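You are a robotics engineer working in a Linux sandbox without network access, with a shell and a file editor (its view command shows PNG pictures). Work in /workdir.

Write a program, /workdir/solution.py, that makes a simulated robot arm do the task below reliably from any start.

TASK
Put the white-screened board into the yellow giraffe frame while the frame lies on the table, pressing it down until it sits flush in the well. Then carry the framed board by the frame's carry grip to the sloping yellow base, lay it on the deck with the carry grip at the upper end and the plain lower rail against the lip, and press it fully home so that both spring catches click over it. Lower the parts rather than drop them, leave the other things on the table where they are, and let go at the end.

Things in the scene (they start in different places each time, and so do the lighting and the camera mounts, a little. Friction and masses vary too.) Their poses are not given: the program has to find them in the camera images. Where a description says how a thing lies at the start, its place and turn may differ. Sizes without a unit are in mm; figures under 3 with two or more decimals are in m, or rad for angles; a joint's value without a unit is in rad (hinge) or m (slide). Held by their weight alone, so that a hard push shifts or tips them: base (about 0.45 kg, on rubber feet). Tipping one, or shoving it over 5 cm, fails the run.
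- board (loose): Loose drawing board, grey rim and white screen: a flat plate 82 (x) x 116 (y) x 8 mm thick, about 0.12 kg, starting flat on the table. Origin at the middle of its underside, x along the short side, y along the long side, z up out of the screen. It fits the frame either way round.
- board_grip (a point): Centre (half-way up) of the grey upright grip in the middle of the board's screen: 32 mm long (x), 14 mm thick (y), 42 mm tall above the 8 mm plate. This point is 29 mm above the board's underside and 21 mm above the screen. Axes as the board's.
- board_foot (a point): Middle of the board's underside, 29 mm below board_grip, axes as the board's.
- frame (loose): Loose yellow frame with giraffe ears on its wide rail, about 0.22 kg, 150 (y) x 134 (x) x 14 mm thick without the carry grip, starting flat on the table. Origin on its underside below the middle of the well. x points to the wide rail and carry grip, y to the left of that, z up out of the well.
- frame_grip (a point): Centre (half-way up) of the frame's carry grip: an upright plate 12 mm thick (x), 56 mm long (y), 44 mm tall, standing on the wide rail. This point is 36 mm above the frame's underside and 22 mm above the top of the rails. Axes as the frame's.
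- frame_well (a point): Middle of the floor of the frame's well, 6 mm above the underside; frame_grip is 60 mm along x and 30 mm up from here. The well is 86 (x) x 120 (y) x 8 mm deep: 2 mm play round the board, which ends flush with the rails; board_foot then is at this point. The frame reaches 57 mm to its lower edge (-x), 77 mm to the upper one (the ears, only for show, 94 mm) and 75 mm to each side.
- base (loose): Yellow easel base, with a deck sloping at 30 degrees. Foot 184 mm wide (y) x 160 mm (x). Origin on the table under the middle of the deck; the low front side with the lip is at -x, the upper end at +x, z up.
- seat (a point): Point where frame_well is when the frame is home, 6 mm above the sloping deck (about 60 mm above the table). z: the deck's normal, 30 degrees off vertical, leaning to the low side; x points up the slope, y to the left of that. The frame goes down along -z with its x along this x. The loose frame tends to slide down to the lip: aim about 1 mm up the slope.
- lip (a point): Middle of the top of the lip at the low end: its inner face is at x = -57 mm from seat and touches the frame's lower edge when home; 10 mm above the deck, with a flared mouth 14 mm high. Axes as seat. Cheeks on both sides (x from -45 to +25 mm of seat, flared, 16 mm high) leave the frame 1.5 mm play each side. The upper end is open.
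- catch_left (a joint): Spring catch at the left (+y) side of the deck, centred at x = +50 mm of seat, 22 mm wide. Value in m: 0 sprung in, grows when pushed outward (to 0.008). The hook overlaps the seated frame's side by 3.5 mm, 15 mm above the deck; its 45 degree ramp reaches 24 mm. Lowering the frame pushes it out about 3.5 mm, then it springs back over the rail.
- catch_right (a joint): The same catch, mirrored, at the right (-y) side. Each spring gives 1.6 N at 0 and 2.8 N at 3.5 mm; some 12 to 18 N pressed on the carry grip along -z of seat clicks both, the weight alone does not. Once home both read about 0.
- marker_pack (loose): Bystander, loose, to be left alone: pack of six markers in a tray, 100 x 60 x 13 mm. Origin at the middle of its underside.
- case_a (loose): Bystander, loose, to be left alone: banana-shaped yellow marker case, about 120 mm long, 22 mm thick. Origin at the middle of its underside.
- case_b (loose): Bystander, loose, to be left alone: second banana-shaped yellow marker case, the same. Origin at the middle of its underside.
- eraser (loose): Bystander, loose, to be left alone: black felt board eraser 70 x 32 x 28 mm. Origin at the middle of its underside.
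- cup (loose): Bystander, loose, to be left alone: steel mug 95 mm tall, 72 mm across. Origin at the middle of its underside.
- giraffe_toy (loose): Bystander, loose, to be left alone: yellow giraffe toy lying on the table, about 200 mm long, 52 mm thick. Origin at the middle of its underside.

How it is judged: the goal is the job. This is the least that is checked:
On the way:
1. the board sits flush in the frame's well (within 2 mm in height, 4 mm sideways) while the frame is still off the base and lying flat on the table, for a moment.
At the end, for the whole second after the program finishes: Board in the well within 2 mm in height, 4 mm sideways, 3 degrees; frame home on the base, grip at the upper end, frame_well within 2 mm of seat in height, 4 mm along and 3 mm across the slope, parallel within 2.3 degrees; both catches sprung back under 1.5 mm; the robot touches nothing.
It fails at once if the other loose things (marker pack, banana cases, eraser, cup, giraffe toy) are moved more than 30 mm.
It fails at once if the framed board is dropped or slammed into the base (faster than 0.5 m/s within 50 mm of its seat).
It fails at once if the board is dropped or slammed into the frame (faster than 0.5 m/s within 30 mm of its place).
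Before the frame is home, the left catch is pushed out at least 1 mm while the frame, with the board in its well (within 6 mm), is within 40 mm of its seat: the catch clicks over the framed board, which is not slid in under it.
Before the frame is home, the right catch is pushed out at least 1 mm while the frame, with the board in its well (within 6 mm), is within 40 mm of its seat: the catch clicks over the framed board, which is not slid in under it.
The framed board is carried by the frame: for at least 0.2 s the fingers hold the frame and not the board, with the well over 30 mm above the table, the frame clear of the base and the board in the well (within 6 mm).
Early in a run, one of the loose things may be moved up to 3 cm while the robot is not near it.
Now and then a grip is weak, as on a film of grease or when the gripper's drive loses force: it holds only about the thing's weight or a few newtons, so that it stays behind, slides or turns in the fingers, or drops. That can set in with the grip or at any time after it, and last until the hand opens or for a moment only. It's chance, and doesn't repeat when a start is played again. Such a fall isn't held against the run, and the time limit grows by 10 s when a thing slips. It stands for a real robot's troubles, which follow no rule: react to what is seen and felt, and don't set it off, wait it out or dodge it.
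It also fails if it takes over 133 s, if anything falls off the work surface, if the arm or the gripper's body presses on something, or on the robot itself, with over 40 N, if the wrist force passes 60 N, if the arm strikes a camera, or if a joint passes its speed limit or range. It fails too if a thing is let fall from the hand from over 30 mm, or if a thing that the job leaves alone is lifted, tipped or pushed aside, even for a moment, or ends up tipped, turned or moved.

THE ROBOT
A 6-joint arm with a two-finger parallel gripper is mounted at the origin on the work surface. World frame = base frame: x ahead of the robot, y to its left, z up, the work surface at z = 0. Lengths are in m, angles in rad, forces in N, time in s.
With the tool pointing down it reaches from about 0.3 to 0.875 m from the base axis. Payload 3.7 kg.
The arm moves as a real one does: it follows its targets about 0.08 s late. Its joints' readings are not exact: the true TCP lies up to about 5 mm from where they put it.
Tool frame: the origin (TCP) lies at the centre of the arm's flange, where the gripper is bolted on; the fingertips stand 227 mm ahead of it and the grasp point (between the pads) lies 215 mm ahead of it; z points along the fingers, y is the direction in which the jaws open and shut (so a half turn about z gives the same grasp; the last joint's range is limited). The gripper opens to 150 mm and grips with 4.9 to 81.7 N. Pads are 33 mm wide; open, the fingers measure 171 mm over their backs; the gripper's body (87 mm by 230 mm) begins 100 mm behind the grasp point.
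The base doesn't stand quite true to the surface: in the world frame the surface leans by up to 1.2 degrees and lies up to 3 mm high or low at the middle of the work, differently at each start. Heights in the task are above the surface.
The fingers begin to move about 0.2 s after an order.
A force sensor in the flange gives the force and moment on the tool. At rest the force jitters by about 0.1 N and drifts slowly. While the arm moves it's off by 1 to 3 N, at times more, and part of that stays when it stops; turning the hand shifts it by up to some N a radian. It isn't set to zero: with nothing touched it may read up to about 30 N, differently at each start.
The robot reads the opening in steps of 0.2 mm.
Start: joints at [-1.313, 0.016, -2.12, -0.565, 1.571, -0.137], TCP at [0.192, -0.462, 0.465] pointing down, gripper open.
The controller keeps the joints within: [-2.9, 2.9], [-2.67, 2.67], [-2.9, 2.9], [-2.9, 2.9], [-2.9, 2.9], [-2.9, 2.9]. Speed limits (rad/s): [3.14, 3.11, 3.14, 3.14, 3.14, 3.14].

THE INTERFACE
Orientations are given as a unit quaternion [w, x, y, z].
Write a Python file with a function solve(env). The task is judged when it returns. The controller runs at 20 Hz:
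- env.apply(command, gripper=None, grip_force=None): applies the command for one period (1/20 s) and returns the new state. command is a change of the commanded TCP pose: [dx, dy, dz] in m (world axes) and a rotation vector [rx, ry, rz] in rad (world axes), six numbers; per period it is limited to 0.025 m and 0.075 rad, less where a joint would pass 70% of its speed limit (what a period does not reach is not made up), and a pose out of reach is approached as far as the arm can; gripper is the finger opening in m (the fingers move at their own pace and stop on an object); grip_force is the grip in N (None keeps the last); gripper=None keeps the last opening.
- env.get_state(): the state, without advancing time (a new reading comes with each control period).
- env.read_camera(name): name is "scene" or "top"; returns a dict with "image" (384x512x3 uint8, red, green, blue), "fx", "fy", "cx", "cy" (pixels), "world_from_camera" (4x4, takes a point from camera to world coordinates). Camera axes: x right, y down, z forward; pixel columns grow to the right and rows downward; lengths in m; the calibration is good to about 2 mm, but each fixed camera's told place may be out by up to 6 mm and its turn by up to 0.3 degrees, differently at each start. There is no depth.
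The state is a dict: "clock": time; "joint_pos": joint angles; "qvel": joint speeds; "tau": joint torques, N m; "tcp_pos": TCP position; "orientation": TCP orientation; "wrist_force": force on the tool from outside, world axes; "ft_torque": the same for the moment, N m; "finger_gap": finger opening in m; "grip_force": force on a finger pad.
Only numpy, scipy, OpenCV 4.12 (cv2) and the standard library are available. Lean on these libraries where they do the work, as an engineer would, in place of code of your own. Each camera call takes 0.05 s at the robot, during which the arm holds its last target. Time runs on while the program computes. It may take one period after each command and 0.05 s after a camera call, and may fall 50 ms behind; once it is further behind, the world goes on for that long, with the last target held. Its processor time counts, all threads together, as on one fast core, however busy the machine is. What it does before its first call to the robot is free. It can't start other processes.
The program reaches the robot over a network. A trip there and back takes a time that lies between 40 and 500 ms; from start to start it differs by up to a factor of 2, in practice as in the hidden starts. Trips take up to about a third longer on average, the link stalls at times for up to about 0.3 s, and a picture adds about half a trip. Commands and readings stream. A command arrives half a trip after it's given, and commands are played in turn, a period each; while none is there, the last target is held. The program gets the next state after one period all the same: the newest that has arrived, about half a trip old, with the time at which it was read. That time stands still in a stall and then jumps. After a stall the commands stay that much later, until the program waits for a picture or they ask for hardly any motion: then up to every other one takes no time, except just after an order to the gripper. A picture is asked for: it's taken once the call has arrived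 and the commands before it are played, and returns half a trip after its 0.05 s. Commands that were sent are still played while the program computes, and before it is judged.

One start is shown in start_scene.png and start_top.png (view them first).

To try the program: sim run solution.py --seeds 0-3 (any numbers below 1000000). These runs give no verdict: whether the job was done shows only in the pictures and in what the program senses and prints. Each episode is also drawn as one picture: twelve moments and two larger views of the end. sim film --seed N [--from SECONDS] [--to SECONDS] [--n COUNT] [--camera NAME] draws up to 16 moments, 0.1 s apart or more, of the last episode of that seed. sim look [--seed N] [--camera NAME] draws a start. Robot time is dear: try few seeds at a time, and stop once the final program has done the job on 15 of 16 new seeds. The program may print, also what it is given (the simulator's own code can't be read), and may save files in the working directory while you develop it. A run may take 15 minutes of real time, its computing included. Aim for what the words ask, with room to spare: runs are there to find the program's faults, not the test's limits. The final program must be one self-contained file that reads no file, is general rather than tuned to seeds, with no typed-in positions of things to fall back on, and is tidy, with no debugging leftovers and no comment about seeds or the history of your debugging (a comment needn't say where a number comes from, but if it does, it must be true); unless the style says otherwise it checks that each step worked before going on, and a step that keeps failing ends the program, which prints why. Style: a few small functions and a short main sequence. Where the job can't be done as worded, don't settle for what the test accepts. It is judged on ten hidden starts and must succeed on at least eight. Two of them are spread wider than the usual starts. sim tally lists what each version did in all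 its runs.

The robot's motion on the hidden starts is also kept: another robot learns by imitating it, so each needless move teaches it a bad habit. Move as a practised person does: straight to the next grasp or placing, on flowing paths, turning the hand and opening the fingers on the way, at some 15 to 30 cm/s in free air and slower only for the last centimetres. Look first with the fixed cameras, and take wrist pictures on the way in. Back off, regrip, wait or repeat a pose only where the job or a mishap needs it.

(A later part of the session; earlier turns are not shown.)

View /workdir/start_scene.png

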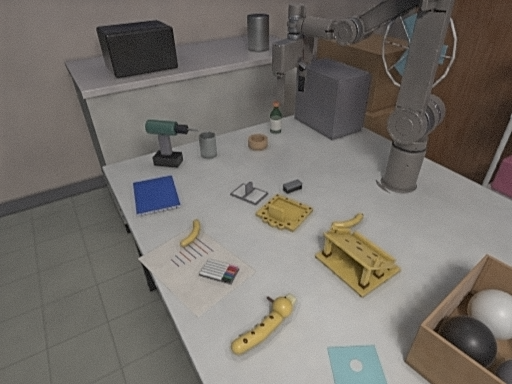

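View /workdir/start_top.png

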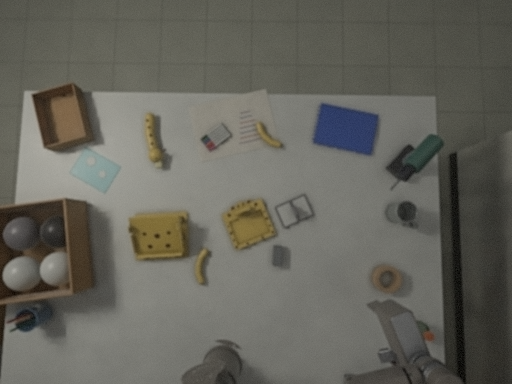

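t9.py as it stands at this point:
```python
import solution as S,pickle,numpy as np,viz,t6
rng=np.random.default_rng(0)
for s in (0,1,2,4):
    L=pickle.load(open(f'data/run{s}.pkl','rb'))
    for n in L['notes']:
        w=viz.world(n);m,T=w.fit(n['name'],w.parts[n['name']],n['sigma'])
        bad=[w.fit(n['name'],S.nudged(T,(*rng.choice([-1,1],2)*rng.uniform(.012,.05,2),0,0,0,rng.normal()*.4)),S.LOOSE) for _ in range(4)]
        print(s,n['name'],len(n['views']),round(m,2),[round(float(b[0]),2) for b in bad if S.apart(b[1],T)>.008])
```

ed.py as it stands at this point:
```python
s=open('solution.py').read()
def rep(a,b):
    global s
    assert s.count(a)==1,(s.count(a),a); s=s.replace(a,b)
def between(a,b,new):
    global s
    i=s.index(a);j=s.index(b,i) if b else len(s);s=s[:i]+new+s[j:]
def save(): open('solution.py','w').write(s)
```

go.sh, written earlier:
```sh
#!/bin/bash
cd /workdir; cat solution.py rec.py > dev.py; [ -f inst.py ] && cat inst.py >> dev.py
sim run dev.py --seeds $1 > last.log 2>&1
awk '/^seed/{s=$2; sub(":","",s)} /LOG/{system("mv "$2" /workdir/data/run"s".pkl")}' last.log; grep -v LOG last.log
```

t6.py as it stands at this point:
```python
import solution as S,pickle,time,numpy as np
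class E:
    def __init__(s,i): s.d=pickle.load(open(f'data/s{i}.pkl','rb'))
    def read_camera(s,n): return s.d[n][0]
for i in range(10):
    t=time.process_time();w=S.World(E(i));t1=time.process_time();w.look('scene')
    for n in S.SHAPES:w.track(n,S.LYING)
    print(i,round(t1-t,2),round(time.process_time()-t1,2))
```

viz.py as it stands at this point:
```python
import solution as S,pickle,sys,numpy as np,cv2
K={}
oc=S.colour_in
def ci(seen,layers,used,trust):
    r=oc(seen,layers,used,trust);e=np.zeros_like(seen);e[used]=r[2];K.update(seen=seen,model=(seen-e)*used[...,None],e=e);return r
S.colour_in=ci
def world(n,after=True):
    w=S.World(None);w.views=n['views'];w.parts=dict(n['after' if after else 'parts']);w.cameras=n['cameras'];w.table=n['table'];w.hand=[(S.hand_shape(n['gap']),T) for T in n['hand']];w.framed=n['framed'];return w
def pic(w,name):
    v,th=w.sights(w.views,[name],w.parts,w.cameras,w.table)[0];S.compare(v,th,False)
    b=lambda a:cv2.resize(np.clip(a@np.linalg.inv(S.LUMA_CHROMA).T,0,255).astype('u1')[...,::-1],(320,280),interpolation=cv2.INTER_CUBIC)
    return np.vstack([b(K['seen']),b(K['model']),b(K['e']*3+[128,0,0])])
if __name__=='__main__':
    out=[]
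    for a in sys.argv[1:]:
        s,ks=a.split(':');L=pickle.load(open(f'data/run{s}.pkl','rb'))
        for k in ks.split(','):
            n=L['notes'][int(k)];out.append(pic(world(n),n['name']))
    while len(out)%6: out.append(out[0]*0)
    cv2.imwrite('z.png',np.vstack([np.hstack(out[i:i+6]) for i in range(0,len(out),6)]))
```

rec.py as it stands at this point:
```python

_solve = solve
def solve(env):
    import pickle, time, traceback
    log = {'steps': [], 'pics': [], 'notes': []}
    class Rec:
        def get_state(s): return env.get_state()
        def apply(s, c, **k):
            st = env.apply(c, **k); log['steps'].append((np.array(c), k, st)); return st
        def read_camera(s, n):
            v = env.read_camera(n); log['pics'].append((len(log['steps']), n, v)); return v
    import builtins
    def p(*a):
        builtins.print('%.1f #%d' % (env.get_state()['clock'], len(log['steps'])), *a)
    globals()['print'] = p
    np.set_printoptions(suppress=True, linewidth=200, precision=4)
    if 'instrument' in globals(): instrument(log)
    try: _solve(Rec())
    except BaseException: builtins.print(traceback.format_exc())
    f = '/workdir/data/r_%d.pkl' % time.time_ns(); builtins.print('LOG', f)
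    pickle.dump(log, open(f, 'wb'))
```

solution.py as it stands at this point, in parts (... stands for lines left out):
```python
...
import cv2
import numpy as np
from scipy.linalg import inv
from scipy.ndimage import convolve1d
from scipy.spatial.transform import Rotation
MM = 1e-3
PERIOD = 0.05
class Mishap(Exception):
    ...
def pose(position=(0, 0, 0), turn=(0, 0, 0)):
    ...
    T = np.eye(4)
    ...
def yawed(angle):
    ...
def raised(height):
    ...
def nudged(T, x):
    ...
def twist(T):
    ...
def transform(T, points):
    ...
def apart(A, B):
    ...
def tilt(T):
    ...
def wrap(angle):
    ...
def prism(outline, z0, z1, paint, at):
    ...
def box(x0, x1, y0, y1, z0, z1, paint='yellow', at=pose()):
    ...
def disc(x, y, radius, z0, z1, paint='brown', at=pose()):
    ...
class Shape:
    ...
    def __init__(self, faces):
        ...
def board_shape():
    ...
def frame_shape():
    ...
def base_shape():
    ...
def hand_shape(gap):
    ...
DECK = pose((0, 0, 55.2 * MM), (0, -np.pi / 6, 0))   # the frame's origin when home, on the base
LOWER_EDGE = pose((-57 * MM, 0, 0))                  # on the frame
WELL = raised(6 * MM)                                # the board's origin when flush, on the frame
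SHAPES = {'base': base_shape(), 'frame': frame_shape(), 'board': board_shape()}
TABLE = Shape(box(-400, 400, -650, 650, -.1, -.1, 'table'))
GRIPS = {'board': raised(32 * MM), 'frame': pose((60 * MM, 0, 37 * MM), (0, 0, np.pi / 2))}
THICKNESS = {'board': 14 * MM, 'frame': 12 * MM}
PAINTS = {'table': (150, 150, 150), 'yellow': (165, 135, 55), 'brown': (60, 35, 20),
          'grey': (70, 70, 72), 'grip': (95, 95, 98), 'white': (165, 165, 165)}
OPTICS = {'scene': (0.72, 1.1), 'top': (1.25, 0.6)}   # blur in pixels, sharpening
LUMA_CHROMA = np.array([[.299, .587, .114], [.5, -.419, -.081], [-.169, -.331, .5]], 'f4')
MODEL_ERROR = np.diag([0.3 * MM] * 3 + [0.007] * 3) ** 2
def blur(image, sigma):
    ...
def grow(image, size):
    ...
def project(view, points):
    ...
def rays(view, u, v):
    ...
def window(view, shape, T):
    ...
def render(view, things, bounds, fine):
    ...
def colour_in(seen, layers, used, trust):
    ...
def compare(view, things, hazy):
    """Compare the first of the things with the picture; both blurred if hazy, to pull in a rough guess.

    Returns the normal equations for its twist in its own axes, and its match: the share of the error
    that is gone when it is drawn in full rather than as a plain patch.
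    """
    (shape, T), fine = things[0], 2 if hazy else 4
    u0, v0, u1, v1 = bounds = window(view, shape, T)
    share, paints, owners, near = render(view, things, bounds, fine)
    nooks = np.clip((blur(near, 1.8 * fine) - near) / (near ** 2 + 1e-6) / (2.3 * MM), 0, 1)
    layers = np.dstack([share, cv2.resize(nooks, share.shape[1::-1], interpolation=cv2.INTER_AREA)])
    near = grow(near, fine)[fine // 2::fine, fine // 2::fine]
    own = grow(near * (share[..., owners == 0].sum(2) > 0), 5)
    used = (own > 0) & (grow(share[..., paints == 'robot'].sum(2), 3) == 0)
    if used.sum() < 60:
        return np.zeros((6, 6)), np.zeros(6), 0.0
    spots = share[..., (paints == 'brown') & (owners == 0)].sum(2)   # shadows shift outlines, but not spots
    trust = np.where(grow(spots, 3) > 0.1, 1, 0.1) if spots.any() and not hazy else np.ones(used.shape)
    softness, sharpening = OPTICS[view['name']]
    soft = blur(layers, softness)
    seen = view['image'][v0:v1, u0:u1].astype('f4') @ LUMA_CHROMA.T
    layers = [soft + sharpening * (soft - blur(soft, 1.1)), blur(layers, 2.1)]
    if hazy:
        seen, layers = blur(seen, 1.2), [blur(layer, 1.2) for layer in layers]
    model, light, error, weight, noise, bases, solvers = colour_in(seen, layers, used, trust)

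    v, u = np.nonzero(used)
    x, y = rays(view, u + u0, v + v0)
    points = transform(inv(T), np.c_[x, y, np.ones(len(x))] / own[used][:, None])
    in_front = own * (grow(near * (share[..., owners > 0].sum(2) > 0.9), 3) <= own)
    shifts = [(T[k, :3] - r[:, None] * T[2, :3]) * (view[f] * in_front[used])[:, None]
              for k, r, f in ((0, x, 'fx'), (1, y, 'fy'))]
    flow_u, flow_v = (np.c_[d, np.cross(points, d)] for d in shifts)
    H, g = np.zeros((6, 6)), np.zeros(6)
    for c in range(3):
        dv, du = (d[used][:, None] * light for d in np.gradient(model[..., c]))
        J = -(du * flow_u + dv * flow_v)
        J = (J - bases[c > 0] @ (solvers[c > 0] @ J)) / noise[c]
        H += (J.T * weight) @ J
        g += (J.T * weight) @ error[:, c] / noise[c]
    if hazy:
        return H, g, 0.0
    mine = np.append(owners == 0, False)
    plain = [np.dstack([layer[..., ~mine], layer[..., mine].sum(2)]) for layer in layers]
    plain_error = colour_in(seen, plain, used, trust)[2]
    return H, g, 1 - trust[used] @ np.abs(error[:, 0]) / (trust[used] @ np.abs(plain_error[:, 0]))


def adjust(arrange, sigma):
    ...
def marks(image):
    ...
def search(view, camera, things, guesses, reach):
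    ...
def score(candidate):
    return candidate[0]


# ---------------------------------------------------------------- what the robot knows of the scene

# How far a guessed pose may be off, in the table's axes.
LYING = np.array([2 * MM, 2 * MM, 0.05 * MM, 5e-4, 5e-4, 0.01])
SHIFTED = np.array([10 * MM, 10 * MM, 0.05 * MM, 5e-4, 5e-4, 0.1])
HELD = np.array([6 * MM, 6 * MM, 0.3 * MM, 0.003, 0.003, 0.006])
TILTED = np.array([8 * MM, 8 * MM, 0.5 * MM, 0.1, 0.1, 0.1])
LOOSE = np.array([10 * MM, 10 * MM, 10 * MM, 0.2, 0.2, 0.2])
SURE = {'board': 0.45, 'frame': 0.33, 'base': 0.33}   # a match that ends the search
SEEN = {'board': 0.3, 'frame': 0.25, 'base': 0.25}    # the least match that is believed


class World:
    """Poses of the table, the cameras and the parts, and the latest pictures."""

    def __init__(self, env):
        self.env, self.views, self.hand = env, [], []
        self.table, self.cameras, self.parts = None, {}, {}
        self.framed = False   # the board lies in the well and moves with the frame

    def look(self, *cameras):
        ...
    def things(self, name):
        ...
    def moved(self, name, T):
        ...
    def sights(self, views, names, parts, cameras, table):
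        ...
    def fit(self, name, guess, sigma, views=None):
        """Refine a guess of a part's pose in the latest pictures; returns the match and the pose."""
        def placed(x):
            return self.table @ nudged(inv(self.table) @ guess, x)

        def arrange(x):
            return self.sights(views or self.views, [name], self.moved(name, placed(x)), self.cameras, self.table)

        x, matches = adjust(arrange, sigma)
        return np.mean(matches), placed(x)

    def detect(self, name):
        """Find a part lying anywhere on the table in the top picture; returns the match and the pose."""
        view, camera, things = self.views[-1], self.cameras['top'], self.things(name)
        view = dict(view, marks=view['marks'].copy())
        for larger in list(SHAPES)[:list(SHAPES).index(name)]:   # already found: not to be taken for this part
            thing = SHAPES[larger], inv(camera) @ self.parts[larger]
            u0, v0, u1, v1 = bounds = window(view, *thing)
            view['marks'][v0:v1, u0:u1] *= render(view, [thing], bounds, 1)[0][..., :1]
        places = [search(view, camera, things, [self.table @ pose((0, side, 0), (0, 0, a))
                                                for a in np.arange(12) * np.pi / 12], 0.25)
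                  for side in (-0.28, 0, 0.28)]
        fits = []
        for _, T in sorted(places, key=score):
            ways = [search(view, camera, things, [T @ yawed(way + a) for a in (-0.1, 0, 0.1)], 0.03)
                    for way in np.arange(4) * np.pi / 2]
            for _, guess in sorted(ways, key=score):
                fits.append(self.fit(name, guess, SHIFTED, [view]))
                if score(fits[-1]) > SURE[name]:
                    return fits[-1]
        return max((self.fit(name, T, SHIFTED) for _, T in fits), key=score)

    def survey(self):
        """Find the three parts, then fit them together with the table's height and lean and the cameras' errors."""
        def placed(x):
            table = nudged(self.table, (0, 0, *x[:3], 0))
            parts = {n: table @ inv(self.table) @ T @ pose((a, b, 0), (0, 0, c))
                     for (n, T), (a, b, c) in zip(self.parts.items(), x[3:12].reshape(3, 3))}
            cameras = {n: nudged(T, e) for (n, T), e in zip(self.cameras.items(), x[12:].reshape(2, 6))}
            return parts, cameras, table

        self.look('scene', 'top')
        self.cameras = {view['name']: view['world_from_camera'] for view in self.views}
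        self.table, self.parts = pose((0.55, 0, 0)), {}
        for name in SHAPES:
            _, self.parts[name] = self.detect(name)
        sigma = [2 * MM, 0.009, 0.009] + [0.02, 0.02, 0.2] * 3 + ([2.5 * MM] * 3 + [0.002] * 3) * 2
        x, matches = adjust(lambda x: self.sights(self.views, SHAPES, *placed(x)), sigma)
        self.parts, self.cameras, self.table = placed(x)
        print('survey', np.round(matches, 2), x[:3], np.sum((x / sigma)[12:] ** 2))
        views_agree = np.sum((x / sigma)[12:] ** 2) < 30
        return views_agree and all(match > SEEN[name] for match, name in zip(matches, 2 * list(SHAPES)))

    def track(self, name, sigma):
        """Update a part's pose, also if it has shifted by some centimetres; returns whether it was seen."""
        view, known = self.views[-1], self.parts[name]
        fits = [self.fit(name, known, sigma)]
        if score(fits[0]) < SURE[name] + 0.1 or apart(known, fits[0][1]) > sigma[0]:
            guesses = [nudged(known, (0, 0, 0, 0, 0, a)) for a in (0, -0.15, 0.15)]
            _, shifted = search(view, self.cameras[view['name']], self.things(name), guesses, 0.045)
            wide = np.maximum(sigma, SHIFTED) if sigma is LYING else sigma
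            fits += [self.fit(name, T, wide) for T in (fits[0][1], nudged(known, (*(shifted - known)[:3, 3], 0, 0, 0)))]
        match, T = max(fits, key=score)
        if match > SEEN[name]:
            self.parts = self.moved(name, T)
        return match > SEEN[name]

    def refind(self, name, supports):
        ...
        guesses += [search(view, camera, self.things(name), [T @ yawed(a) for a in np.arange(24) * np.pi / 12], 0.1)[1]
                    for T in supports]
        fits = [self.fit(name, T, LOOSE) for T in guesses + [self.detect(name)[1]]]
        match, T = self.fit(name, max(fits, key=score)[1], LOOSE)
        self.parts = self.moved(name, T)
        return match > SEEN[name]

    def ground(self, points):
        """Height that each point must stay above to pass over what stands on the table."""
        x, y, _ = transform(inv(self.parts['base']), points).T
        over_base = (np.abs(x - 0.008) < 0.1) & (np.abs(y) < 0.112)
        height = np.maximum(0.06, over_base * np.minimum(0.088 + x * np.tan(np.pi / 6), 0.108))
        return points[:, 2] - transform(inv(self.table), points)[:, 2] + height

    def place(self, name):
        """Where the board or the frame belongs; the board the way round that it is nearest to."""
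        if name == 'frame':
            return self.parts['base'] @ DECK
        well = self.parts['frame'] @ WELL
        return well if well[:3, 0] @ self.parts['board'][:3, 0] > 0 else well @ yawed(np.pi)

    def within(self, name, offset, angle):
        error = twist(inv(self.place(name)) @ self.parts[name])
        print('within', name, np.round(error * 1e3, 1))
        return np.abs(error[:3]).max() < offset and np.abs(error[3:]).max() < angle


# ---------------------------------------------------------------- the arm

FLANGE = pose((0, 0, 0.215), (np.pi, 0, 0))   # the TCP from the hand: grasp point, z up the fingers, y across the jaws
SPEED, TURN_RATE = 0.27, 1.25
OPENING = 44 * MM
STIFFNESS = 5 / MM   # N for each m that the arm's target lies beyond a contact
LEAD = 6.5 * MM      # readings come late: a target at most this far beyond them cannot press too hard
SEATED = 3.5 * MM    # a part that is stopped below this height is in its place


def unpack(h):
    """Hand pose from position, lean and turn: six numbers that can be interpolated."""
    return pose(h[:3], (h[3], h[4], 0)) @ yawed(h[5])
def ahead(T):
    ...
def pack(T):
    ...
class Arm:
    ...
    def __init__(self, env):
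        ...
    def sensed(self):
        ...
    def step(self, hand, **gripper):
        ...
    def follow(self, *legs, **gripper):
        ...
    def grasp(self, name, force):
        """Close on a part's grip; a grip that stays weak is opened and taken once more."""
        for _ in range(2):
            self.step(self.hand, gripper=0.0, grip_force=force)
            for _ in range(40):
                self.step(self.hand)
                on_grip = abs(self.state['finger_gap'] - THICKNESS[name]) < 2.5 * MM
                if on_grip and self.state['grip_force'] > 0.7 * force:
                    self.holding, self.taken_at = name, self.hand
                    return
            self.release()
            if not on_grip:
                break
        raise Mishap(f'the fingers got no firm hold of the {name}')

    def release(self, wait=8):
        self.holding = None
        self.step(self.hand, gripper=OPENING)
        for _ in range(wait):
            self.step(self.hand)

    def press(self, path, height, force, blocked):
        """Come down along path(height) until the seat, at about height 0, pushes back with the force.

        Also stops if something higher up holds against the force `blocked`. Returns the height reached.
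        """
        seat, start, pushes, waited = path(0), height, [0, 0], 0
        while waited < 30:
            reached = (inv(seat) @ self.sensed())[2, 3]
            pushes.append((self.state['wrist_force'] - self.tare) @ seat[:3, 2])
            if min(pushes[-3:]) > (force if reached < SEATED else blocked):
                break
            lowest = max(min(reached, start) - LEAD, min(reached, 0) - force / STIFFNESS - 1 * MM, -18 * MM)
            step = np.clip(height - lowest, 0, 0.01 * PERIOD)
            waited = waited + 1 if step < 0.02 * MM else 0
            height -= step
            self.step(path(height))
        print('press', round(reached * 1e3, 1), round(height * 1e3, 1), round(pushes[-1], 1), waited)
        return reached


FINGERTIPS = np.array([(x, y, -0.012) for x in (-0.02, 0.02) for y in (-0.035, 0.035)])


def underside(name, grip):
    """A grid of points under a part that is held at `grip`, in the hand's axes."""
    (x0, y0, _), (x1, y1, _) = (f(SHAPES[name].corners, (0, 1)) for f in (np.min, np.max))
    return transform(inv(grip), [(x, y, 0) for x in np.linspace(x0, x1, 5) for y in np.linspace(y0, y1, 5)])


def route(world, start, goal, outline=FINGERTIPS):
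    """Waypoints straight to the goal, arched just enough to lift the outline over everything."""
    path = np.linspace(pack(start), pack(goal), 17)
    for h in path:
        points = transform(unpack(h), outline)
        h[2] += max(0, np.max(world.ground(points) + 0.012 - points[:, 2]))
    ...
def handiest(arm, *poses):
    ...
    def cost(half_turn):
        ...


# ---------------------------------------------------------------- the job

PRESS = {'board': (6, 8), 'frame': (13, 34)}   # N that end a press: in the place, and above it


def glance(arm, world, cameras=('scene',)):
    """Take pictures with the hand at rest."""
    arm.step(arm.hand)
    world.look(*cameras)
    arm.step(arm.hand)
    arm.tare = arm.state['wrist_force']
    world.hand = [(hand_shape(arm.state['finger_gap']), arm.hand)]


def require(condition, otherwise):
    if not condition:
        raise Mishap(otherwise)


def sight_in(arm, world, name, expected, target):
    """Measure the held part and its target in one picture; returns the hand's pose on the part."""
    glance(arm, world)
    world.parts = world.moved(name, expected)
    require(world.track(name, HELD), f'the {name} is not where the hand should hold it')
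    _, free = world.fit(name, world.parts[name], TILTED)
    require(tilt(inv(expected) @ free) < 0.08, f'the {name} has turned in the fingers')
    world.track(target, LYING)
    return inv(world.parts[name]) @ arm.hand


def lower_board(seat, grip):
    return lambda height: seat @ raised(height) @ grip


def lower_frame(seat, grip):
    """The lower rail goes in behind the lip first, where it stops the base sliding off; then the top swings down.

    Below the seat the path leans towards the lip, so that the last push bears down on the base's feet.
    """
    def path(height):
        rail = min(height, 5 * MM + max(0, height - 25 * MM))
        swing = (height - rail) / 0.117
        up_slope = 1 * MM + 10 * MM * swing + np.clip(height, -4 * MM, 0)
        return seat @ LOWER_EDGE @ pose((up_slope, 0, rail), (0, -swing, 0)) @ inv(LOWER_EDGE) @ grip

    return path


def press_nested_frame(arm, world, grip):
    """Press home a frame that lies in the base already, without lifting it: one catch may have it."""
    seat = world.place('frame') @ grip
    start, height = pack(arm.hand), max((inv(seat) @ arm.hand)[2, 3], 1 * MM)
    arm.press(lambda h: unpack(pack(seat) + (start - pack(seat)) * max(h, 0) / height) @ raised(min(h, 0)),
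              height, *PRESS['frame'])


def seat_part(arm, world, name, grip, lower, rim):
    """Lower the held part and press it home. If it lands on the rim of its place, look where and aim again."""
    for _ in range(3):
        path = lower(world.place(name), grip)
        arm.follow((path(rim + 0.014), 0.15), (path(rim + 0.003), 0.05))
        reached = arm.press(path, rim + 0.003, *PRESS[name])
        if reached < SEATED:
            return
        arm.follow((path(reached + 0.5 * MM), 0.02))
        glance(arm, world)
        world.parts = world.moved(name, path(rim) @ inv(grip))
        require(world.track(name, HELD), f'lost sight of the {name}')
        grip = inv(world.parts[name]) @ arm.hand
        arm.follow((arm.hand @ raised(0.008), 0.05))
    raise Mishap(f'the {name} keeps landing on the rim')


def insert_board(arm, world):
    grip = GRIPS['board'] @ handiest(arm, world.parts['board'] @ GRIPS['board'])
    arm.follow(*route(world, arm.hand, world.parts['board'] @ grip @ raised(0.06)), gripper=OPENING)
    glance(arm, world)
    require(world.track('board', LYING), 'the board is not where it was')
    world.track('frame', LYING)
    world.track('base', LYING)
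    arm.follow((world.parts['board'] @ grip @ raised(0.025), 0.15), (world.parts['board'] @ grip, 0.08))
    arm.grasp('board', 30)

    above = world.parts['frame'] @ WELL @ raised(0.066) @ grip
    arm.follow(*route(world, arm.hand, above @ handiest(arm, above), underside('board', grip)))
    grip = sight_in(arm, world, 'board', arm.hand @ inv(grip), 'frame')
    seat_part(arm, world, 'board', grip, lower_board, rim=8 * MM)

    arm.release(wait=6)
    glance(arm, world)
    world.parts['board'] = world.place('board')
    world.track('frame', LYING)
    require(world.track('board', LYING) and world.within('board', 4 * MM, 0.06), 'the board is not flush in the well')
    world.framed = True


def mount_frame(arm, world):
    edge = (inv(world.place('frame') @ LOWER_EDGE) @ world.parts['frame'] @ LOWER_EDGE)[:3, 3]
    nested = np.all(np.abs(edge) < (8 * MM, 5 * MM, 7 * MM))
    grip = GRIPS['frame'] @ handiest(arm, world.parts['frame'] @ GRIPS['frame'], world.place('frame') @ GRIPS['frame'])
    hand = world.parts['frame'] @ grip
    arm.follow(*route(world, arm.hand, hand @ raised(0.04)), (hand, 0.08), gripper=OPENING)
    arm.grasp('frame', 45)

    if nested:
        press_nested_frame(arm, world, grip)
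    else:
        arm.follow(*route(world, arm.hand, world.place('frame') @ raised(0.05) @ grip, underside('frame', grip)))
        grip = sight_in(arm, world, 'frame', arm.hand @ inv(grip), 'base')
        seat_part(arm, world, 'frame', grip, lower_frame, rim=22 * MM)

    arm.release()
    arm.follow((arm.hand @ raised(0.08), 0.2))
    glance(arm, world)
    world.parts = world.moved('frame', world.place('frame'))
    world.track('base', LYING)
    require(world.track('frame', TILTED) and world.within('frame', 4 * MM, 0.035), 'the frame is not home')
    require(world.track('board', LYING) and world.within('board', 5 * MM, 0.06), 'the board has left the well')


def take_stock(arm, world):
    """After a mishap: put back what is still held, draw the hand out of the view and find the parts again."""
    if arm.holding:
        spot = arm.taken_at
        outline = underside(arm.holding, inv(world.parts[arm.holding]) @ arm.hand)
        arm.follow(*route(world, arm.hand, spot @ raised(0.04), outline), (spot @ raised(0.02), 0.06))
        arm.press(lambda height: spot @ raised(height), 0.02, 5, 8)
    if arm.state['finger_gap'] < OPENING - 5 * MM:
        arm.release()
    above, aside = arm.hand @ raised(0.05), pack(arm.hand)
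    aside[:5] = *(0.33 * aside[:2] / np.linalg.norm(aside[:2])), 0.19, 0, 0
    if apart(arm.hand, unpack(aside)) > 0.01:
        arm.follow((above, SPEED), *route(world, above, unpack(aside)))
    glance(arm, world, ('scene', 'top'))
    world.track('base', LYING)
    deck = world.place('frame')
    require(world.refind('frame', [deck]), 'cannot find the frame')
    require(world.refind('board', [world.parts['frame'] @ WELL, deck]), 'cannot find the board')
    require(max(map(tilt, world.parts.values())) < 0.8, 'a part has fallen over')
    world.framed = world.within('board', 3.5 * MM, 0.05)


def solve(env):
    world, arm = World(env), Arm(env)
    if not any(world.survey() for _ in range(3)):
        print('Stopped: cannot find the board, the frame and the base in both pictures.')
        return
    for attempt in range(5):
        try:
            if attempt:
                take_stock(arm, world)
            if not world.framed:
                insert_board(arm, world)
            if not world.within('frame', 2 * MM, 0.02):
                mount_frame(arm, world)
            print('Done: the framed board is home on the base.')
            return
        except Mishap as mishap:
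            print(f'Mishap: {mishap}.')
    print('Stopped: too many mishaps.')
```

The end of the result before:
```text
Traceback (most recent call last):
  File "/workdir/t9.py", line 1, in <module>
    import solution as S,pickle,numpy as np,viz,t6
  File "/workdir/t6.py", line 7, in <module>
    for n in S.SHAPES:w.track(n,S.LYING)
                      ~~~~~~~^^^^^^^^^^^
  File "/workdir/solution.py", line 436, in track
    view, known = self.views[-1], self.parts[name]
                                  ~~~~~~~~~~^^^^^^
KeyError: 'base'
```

```bash
cd /workdir; sed -i 's/w=S.World(E(i));/w=S.World(E(i));w.survey();/' t6.py; sed -i "s/def ci(seen,layers,used,trust):/def ci(seen,layers,used,trust):\n    if K.get('n'): return oc(seen,layers,used,trust)\n    K['n']=1/; s/;S.compare(v,th,False)/;K['n']=0;S.compare(v,th,False)/; s/w.table)\[0\];/w.table)[k];/; s/def pic(w,name)/def pic(w,name,k=0)/; s/out.append(pic(world(n),n\['name'\]))/out+=[pic(world(n),n['name'],j) for j in range(len(n['views']))]/" viz.py; export OMP_NUM_THREADS=1 OPENBLAS_NUM_THREADS=1; python3 t9.py | grep -v track
```

```text
survey [0.6  0.55 0.65 0.62 0.44 0.6 ] [0.00278941 0.01371607 0.00512257] 8.03459499027258
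0 2.06 0.13
survey [0.55 0.53 0.62 0.52 0.47 0.58] [ 0.00050656 -0.00311598  0.01043028] 9.561347344723222
1 1.74 0.12
survey [0.46 0.54 0.61 0.61 0.44 0.68] [-0.00097188  0.02152112  0.00209774] 9.789340434971216
2 1.32 0.11
survey [0.55 0.54 0.69 0.59 0.44 0.61] [-0.00026676  0.00232301 -0.01986295] 2.7216598651156154
3 1.58 0.14
survey [0.49 0.6  0.53 0.6  0.45 0.46] [ 0.00096546 -0.00584767  0.01576423] 5.946931954868278
4 1.36 0.17
survey [0.65 0.69 0.65 0.59 0.44 0.65] [0.0011567 0.0135268 0.0055207] 7.332227052837113
5 1.74 0.16
survey [0.53 0.62 0.63 0.71 0.45 0.63] [0.0002427  0.00368344 0.01339953] 3.849932035063353
6 1.96 0.24
survey [0.52 0.6  0.63 0.57 0.46 0.6 ] [ 0.00113731  0.0096851  -0.00308067] 1.8666608508917868
7 2.59 0.16
survey [0.56 0.49 0.6  0.62 0.45 0.56] [ 0.00055005 -0.00656219  0.00471941] 2.0091304031723944
8 1.53 0.12
survey [0.63 0.57 0.7  0.52 0.38 0.64] [ 0.00049909 -0.00520002  0.01430568] 6.861372874104712
9 1.45 0.11
0 board 1 0.66 [-0.02, 0.05, 0.22]
0 frame 1 0.55 [0.04, 0.0, 0.05, 0.01]
0 base 1 0.6 [0.0, 0.0, -0.01, -0.01]
0 board 1 0.49 [-0.01, 0.5, -0.0, -0.03]
0 frame 1 0.46 [-0.01, 0.02, -0.01, -0.02]
0 frame 1 0.49 [0.0, 0.02, 0.02, 0.01]
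0 board 1 0.52 [-0.22, -0.05, 0.12, 0.01]
0 frame 1 0.55 [0.02, 0.02, -0.03, 0.01]
0 base 1 0.41 [0.05, -0.0, 0.01, -0.0]
0 base 1 0.41 [-0.01, 0.07, 0.01, 0.0]
0 frame 1 0.57 [0.01, 0.01, 0.0, -0.02]
0 board 1 0.55 [0.0, 0.03, 0.15, 0.07]
1 board 1 0.61 [0.08, 0.04, 0.0, 0.04]
1 frame 1 0.65 [0.02, 0.04, 0.08, 0.02]
1 base 1 0.55 [0.01, 0.04, -0.0, -0.03]
1 board 1 0.35 [0.04, 0.05, -0.02, 0.08]
1 frame 1 0.46 [0.03, 0.06, 0.06, 0.07]
1 frame 1 0.51 [-0.0, 0.01, 0.01, 0.02]
1 board 1 0.37 [0.05, 0.02, 0.2, 0.01]
1 frame 1 0.44 [-0.0, 0.08, 0.0, 0.01]
1 base 1 0.54 [0.01, -0.02, 0.01, 0.04]
1 base 1 0.53 [0.04, 0.1, 0.02, -0.0]
1 frame 1 0.44 [-0.02, -0.01, -0.01, 0.08]
1 board 1 0.18 [0.03, 0.34, -0.03, 0.14]
2 board 1 0.63 [0.18, 0.15, 0.09, 0.22]
2 frame 1 0.52 [0.01, 0.0, 0.01, 0.04]
2 base 1 0.44 [0.02, 0.03, 0.07, 0.03]
2 board 1 0.51 [0.06, 0.08, 0.05, 0.01]
2 frame 1 0.53 [0.01, -0.01, 0.04, 0.04]
2 board 1 0.52 [0.03, 0.21, 0.6, 0.59]
2 frame 1 0.46 [0.0, 0.12, -0.01, -0.01]
2 board 1 0.36 [0.09, 0.05, 0.0, 0.03]
2 frame 1 0.23 [0.07, 0.09, 0.08, -0.02]
2 base 1 0.35 [0.07, 0.29, 0.05]
2 base 1 0.44 [0.02, 0.0, 0.15, 0.26]
2 frame 1 0.16 [0.05, 0.02, 0.02, 0.01]
2 board 1 0.38 [0.07, 0.1, 0.01, 0.03]
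4 board 1 0.51 [-0.03, 0.05, -0.01, 0.05]
4 frame 1 0.48 [0.04, 0.07, 0.07, 0.01]
4 base 1 0.52 [0.44, 0.02, 0.04, 0.05]
4 board 1 0.56 [0.04, -0.0, -0.02, 0.05]
4 frame 1 0.56 [0.17, -0.0, -0.01, -0.01]
4 frame 1 0.59 [0.01, -0.01, 0.0, 0.02]
4 board 1 0.68 [0.27, 0.07, 0.03, 0.02]
4 frame 1 0.38 [0.05, 0.03, 0.09, 0.07]
4 base 1 0.43 [0.4, 0.06, 0.02, 0.05]
4 base 1 0.49 [0.03, 0.08, 0.01, 0.01]
4 frame 1 0.09 [0.02, 0.05, 0.01, 0.02]
4 base 2 0.38 [-0.06, 0.01, 0.02, -0.01]
```

```bash
cd /workdir; python3 - <<'E'
from ed import *
rep("return np.zeros((6, 6)), np.zeros(6), 0.0","return np.zeros((6, 6)), np.zeros(6), np.nan")
rep("        return np.mean(matches), placed(x)","        return np.mean([m for m in matches if np.isfinite(m)] or 0), placed(x)")
between("SURE =","\n\nclass World","""SURE, SEEN = 0.35, 0.2   # a match that ends a search, and the least one that is believed
""")
import ed
ed.s=ed.s.replace("SURE[name] + 0.1","SURE").replace("SURE[name]","SURE").replace("SEEN[name] for match, name in zip(matches, 2 * list(SHAPES))","SEEN for match in matches").replace("SEEN[name]","SEEN")
between("LYING =","SURE,","""LYING = np.array([2 * MM, 2 * MM, 0.05 * MM, 5e-4, 5e-4, 0.01])
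SHIFTED = np.array([10 * MM, 10 * MM, 0.05 * MM, 5e-4, 5e-4, 0.1])
HELD = np.array([6 * MM, 6 * MM, 2.5 * MM, 0.004, 0.004, 0.006])
LOOSE = np.array([10 * MM, 10 * MM, 10 * MM, 0.1, 0.1, 0.1])
""")
between("    def track(","    def ground",'''    def settle(self, name, fits):
        """Take the first of the fits that is sure, or else the best; returns whether the part counts as seen."""
        tried = []
        for fit in fits:
            tried.append(fit)
            if score(fit) > SURE:
                break
        match, T = max(tried, key=score)
        if match > SEEN:
            self.parts = self.moved(name, T)
        return match > SEEN

    def track(self, name, sigma):
        """Update a part's pose, also if it has shifted by some centimetres; returns whether it was seen."""
        def fits():
            match, T = self.fit(name, known, sigma)
            yield self.fit(name, T, wide) if apart(known, T) > 1.5 * sigma[0] else (match, T)
            for view in self.views:
                _, T = search(view, self.cameras[view['name']], self.things(name), guesses, 0.045)
                yield self.fit(name, nudged(known, (*(T - known)[:3, 3], 0, 0, 0)), wide)

        known, wide = self.parts[name], SHIFTED if sigma is LYING else sigma
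        guesses = [nudged(known, (0, 0, 0, 0, 0, a)) for a in (0, -0.15, 0.15)]
        return self.settle(name, fits())

    def refind(self, name, supports):
        """Find a part that may have fallen: where it was, on one of the supports, or anywhere on the table."""
        def guesses():
            yield self.parts[name]
            yield self.detect(name)[1]
            for T in supports:
                yield T
                for way in np.arange(4) * np.pi / 2:
                    turned = [T @ yawed(way + a) for a in np.arange(-3, 3) * np.pi / 12]
                    yield search(self.views[-1], self.cameras['top'], self.things(name), turned, 0.1)[1]

        return self.settle(name, (self.fit(name, T, LOOSE) for T in guesses())) and self.track(name, LOOSE)

''')
rep("LEAD = 6.5","LEAD = 5.5")
between("    def press(","FINGERTIPS",'''    def press(self, path, height, force, blocked, floor=-18 * MM):
        """Come down along path(height) until the seat, at about height 0, pushes back with the force.

        Also stops at the floor, or if something higher up holds against the force `blocked`.
        Returns the height reached.
        """
        seat, start, pushes, waited = path(0), height, [0, 0], 0
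        while True:
            reached = (inv(seat) @ self.sensed())[2, 3]
            pushes.append((self.state['wrist_force'] - self.tare) @ seat[:3, 2])
            if min(pushes[-3:]) > (force if reached < SEATED else blocked) or reached < floor + 2 * MM or waited > 25:
                print('press', round(reached * 1e3, 1), round(height * 1e3, 1), round(pushes[-1], 1), waited)
                return reached
            lowest = max(min(reached, start) - LEAD, min(reached, 0) - force / STIFFNESS - 0.5 * MM, floor)
            step = np.clip(height - lowest, 0, 0.009 * PERIOD)
            waited = waited + 1 if step < 0.02 * MM else 0
            height -= step
            self.step(path(height))


''')
rep("self.holding, self.taken_at = name, self.hand","self.holding, self.taken_at = name, self.sensed()")
between("def glance(",None,'''def require(condition, otherwise):
    if not condition:
        raise Mishap(otherwise)


def glance(arm, world, cameras=('scene', 'top')):
    """Take pictures with the hand at rest."""
    arm.step(arm.hand)
    world.look(*cameras)
    arm.step(arm.hand)
    arm.tare = arm.state['wrist_force']
    world.hand = [(hand_shape(arm.state['finger_gap']), arm.sensed())]


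def take(arm, name, hand, careful, approach=()):
    """Come down round a part's grip and close. Where a part has fallen, feel the way down."""
    if careful:
        arm.follow(*approach, (hand @ raised(0.036), 0.1), gripper=OPENING)
        reached = arm.press(lambda height: hand @ raised(height), 0.036, 8, 8, floor=0)
        require(reached < 8 * MM, f'something is in the way of the grip of the {name}')
    else:
        arm.follow(*approach, (hand @ raised(0.025), 0.15), (hand, 0.08), gripper=OPENING)
    arm.grasp(name, GRIP_FORCE[name])


def sight_in(arm, world, name, grip, target):
    """Measure the held part and its target in the same pictures; returns the hand's pose on the part."""
    glance(arm, world)
    expected = arm.sensed() @ inv(grip)
    world.parts = world.moved(name, expected)
    require(world.track(name, HELD), f'the {name} is not where the hand should hold it')
    _, free = world.fit(name, world.parts[name], LOOSE)
    print('free', np.round(twist(inv(world.parts[name]) @ free) * 1e3, 1))
    require(tilt(inv(expected) @ free) < 0.1, f'the {name} has turned in the fingers')
    world.track(target, LYING)
    return inv(world.parts[name]) @ arm.sensed()


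def lower_board(seat, grip):
    return lambda height: seat @ raised(height) @ grip


def lower_frame(seat, grip):
    """The lower rail goes in behind the lip first, where it stops the base sliding off; then the top swings down.

    Below the seat the path leans towards the lip, so that the last push bears down on the base's feet.
    """
    def path(height):
        rail = min(height, 5 * MM + max(0, height - 25 * MM))
        swing = (height - rail) / 0.117
        up_slope = 1.5 * MM + 15 * MM * swing + np.clip(height, -3 * MM, 0)
        return seat @ LOWER_EDGE @ pose((up_slope, 0, rail), (0, -swing, 0)) @ inv(LOWER_EDGE) @ grip

    return path


def seat_part(arm, world, name, grip, target, lower, rim):
    """Lower the held part and press it in; if it lands on the rim, back off and aim again. Returns the height reached."""
    for _ in range(3):
        grip = sight_in(arm, world, name, grip, target)
        path = lower(world.place(name), grip)
        arm.follow((path(rim + 0.012), 0.15), (path(rim + 0.003), 0.05))
        reached = arm.press(path, rim + 0.003, *PRESS[name])
        if reached < SEATED:
            return reached
        arm.follow((world.place(name) @ raised(rim + 0.012) @ grip, 0.06))
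    raise Mishap(f'the {name} keeps landing on the rim')


def insert_board(arm, world, careful):
    grip = GRIPS['board'] @ handiest(arm, world.parts['board'] @ GRIPS['board'])
    arm.follow(*route(world, arm.hand, world.parts['board'] @ grip @ raised(0.06)), gripper=OPENING)
    if not careful:   # any part may have been moved since the first look
        glance(arm, world, ('scene',))
        require(all(world.track(name, LYING) for name in SHAPES), 'a part is not where it was')
    take(arm, 'board', world.parts['board'] @ grip, careful)

    above = world.parts['frame'] @ WELL @ raised(0.066) @ grip
    arm.follow(*route(world, arm.hand, above @ handiest(arm, above), underside('board', grip)))
    reached = seat_part(arm, world, 'board', grip, 'frame', lower_board, rim=8 * MM)
    arm.release()
    require(reached > -SEATED, 'the fingers slid down the grip of the board')
    world.parts['board'], world.framed = world.place('board'), True


def press_nested_frame(arm, world, grip):
    """Press home a frame that lies in the base already. One catch may have it, so it is slid off the lip, not lifted."""
    seat, lying = world.place('frame'), world.parts['frame']
    clear = pose(seat[:3, 0] * max(0, 3 * MM - (inv(seat) @ lying @ LOWER_EDGE)[0, 3] - 57 * MM)) @ lying @ grip
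    arm.follow((clear, 0.02))
    home = seat @ pose((1.5 * MM, 0, 0)) @ grip
    start, end, height = pack(clear), pack(home), max((inv(home) @ clear)[2, 3], 4 * MM)
    arm.press(lambda h: unpack(end + (start - end) * max(h, 0) / height) @ raised(min(h, 0)), height, *PRESS['frame'])


def mount_frame(arm, world, careful):
    frame, seat = world.parts['frame'], world.place('frame')
    nested = np.all(np.abs(twist(inv(seat) @ frame)) < (15 * MM, 4 * MM, 14 * MM, 0.15, 0.25, 0.06))
    grip = GRIPS['frame'] @ handiest(arm, frame @ GRIPS['frame'], seat @ GRIPS['frame'])
    take(arm, 'frame', frame @ grip, careful, route(world, arm.hand, frame @ grip @ raised(0.04)))
    if nested:
        press_nested_frame(arm, world, grip)
    else:
        arm.follow(*route(world, arm.hand, seat @ raised(0.05) @ grip, underside('frame', grip)))
        seat_part(arm, world, 'frame', grip, 'base', lower_frame, rim=22 * MM)
    arm.release()
    arm.follow((arm.hand @ raised(0.09), 0.2))

    glance(arm, world)
    world.track('base', LYING)
    world.parts = world.moved('frame', world.place('frame'))
    require(world.track('frame', LOOSE) and world.home(), 'the frame is not home')
    require(world.track('board', HELD) and world.flush(), 'the board has left the well')


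def take_stock(arm, world):
    """After a mishap: put back what is still held, draw the hand out of the view and find the parts again."""
    if arm.holding:
        spot, outline = arm.taken_at, underside(arm.holding, inv(world.parts[arm.holding]) @ arm.hand)
        arm.follow(*route(world, arm.hand, spot @ raised(0.04), outline), (spot @ raised(0.02), 0.06))
        arm.press(lambda height: spot @ raised(height), 0.02, 5, 8)
    if arm.state['finger_gap'] < OPENING - 5 * MM:
        arm.release()
    above, aside = arm.hand @ raised(0.05), pack(arm.hand)
    aside[:5] = *(0.33 * aside[:2] / np.linalg.norm(aside[:2])), 0.19, 0, 0
    if apart(arm.hand, unpack(aside)) > 0.01:
        arm.follow((above, SPEED), *route(world, above, unpack(aside)))
    glance(arm, world)
    world.track('base', LYING)
    deck = world.place('frame')
    require(world.refind('frame', [deck]), 'cannot find the frame')
    require(world.refind('board', [world.parts['frame'] @ WELL, deck]), 'cannot find the board')
    require(max(map(tilt, world.parts.values())) < 0.8, 'a part has fallen over')
    world.framed = world.flush()


def solve(env):
    world, arm = World(env), Arm(env)
    if not any(world.survey() for _ in range(3)):
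        print('Stopped: cannot find the board, the frame and the base in both pictures.')
        return
    for retry in [False] + 4 * [True]:
        try:
            if retry:
                take_stock(arm, world)
            fell = retry and not world.framed
            if not world.framed:
                insert_board(arm, world, careful=retry)
            if not world.home():
                mount_frame(arm, world, careful=retry and not fell)
            print('Done: the framed board is home on the base.')
            return
        except Mishap as mishap:
            print(f'Mishap: {mishap}.')
    print('Stopped: too many mishaps.')
''')
rep("PRESS = {","GRIP_FORCE = {'board': 30, 'frame': 45}\nPRESS = {")
between("    def within(","\n\n# ----",'''    def error(self, name):
        e = twist(inv(self.place(name)) @ self.parts[name])
        if abs(e[:3]).max() < .03: print('error', name, np.round(e * 1e3, 1))
        return np.abs(e)

    def flush(self):
        return np.all(self.error('board') < (4 * MM, 4 * MM, 3 * MM, 0.045, 0.06, 0.08))

    def home(self):
        return np.all(self.error('frame') < (4 * MM, 3 * MM, 2.5 * MM, 0.03, 0.035, 0.04))
''')
save()
E
cat >> rec.py <<'E'
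E
python3 - <<'E'
s=open('/workdir/rec.py').read()
s=s.replace("log['steps'].append((np.array(c), k, st)); return st","log['steps'].append((np.array(c), k, st)); return st")
open('/workdir/rec.py','w').write(s)
E
./go.sh 2-4;  python3 viz.py 2:3,7 3:3,7 4:3,7
```

```text
seed 2: ran (40.74 s, 10.36 s of it while the program computed)
  peaks (forces smoothed over 0.04 s; joint_speed as a share of its limit): {'wrist_N': 26.78, 'joint_speed': 0.54}
  printed:
    1.6 #0 survey [0.46 0.54 0.61 0.61 0.44 0.68] [-0.001   0.0215  0.0021] 9.789340434971216
    5.6 #69   track base [0.44] [ 0.2  0.4 -0.  -0.   0.  -1.6]
    5.7 #69   track frame [0.44, 0.53] [-27.6  -9.   -0.    0.1   0.1  -0.8]
    5.7 #69   track board [0.62] [ 0.  -0.2 -0.   0.   0.  -4.6]
    10.4 #140   track board [0.45] [ 0.5 -4.6 -1.9  5.2 -4.1  0.6]
    10.6 #140 free [  0.2   0.    0.1  23.  -19.1  -3.1]
    10.6 #140   track frame [0.41] [-0.  -0.1 -0.  -0.   0.1 -3. ]
    13.2 #193 press 0.8 -1.7 12.8 6
    20.6 #313   track frame [0.45] [ 0.9 -7.4 -4.   1.5 -1.2 -1.1]
    20.7 #313 free [ 0.1  0.1 -0.4 11.6 -7.  -1.5]
    21.1 #313   track base [0.3, 0.3, 0.3] [-0.1  0.9 -0.   0.  -0.   2.2]
    25.4 #399 press -0.7 -3.8 25.9 0
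    28.3 #427   track base [0.24, 0.24, 0.24] [  0.4  -0.2  -0.2  -0.   -0.  -10.7]
    29.3 #427   track frame [0.21, 0.21, 0.21] [  3.   -0.2   0.1  -1.1 -51.9  31.5]
    29.3 #427 error frame [  3.   -0.2   0.1  -1.1 -51.9  31.5]
    29.3 #427 Mishap: the frame is not home.
    31.9 #456   track base [0.4] [ 0.4 -0.9 -0.  -0.  -0.   1.9]
    39.0 #456   track frame [0.29, -0.0, 0.29] [ 0.  -0.  -0.  -0.5 -0.3 -0.1]
    39.3 #456   track board [0.46] [-0.1 -0.1  0.1 -4.   4.1  1.6]
    39.3 #456 error board [ -0.6  -0.1   2.4 -25.6  31.8   5.6]
    39.3 #456 error frame [-0.2  0.5 -1.1  2.1 -2.2  7.7]
    39.3 #456 Done: the framed board is home on the base.
seed 3: ran (54.02 s, 6.98 s of it while the program computed)
  peaks (forces smoothed over 0.04 s; joint_speed as a share of its limit): {'wrist_N': 25.71, 'joint_speed': 0.63}
  printed:
    2.2 #0 survey [0.55 0.54 0.69 0.59 0.44 0.61] [-0.0003  0.0023 -0.0199] 2.7216598651156154
    5.5 #51   track base [0.56] [ 0.1  0.1  0.   0.  -0.  -0. ]
    5.5 #51   track frame [0.41] [ 0.5 -0.6 -0.  -0.   0.  -2.7]
    5.6 #51   track board [0.69] [-0.   0.4  0.   0.   0.   3.7]
    11.1 #123   track board [0.32, 0.07, 0.02] [ 0.4  2.7 -1.5 -3.8  0.1 -2.2]
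    11.2 #123 free [ -0.1   0.3  -0.3 -14.2  -4.7  -5.7]
    11.7 #123   track frame [0.33, 0.33, -0.04] [-0.2  1.2  0.   0.   0.  -1.2]
    16.0 #210 press -1.5 -3.2 6.7 2
    24.7 #340   track frame [0.32, 0.33, 0.01] [ 4.1 -3.1 -4.1 -0.7 -1.1 -1.9]
    24.8 #340 free [ 0.1 -0.   0.   0.7 -3.1 -2.2]
    25.8 #340   track base [0.35, 0.35, 0.26] [-0.7 -0.8 -0.   0.  -0.   0.3]
    30.6 #437 press -0.8 -3.9 24.9 0
    34.9 #465   track base [0.27, 0.26, 0.26, 0.26] [ 0.2 -4.5 -0.   0.  -0.  -4.8]
    35.0 #465   track frame [0.41] [ 1.6  3.4 -1.1  2.  -6.8 -2.2]
    35.0 #465 error frame [ 1.6  3.4 -1.1  2.  -6.8 -2.2]
    35.0 #465 Mishap: the frame is not home.
    38.6 #492   track base [0.33, 0.33, 0.33] [ 0.4  0.3 -0.   0.1 -0.   1.6]
    39.2 #492   track frame [0.41] [-0.   0.   0.   0.2  0.3 -0.4]
    39.4 #492   track board [0.46] [-0.   0.   0.   0.4 -1.2 -0.4]
    39.4 #492 error board [-0.8  2.3  0.6 28.5 -9.   3. ]
    39.4 #492 error frame [ 0.8  3.2  0.1 -0.7 11.3 -4.5]
    45.9 #623 press 1.7 0.0 0.6 8
    48.8 #681 press -0.9 -4.0 17.2 0
    52.2 #709   track base [0.36] [ 2.1  0.3 -0.   0.  -0.  -4.1]
    52.4 #709   track frame [0.38] [  1.9   0.3  -1.1   0.6 -14.4  -3.1]
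    52.4 #709 error frame [  1.9   0.3  -1.1   0.6 -14.4  -3.1]
    52.5 #709   track board [0.39] [-1.  -1.3  1.3 -7.5  5.3 -2.5]
    52.5 #709 error board [-1.8  0.9  1.9 21.1 -3.7  0.6]
    52.5 #709 Done: the framed board is home on the base.
seed 4: ran (50.67 s, 3.69 s of it while the program computed)
  peaks (forces smoothed over 0.04 s; joint_speed as a share of its limit): {'wrist_N': 15.17, 'joint_speed': 0.49}
  printed:
    2.5 #0 survey [0.49 0.6  0.53 0.6  0.45 0.46] [ 0.001  -0.0058  0.0158] 5.946931954868278
    7.4 #77   track base [0.51] [ 0.5 -0.1 -0.  -0.   0.  -1.2]
    7.5 #77   track frame [0.49] [-0.3 -0.4 -0.   0.  -0.   3.5]
    7.7 #77   track board [0.08, 0.1, 0.43] [17.9 -2.6 -0.1 -0.   0.  15. ]
    10.7 #136 Mishap: the board slipped out of the fingers.
    14.3 #176   track base [0.56] [-0.5  0.3  0.  -0.   0.   1.1]
    14.6 #176   track frame [0.51] [ 0.   0.   0.   0.7 -0.2  0.1]
    14.8 #176   track board [0.48] [ 0.  -0.   0.   0.2  0.   0. ]
    22.5 #331 press 1.9 0.0 -0.1 9
    27.2 #391   track board [0.39] [ 0.5  1.   0.1 -4.   2.9 -3.9]
    27.4 #391 free [ -0.4  -0.1   0.4 -17.5  13.5  -5.3]
    27.4 #391   track frame [0.36] [-0.2 -0.5  0.  -0.   0.   2.2]
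    30.4 #451 press 1.7 -1.7 7.4 6
    39.1 #590   track frame [0.46] [-2.2 -3.1  0.7 -2.3 -2.3 -3. ]
    39.3 #590 free [-0.  -0.4  0.3 -9.2 -5.6 -1.8]
    39.9 #590   track base [0.34, 0.34, 0.04] [ 0.2  0.8  0.  -0.  -0.  -4.8]
    45.0 #693 press -0.2 -3.1 13.3 9
    48.6 #721   track base [0.26, 0.26, 0.26] [ 0.4 -0.4  0.   0.   0.  -6.2]
    49.0 #721   track frame [0.35, 0.35, 0.36] [  0.6   0.4  -1.4  19.3 -12.7   0.5]
    49.0 #721 error frame [  0.6   0.4  -1.4  19.3 -12.7   0.5]
    49.1 #721   track board [0.51] [-0.2 -0.4  1.1  2.5 -2.3  4.2]
    49.1 #721 error board [-0.2 -0.4  1.1  2.5 -2.3  4.2]
    49.1 #721 Done: the framed board is home on the base.
seed 2 drawn, picture: /workdir/pics/film_20_2.png
seed 3 drawn, picture: /workdir/pics/film_20_3.png
seed 4 drawn, picture: /workdir/pics/film_20_4.png
3 run
```

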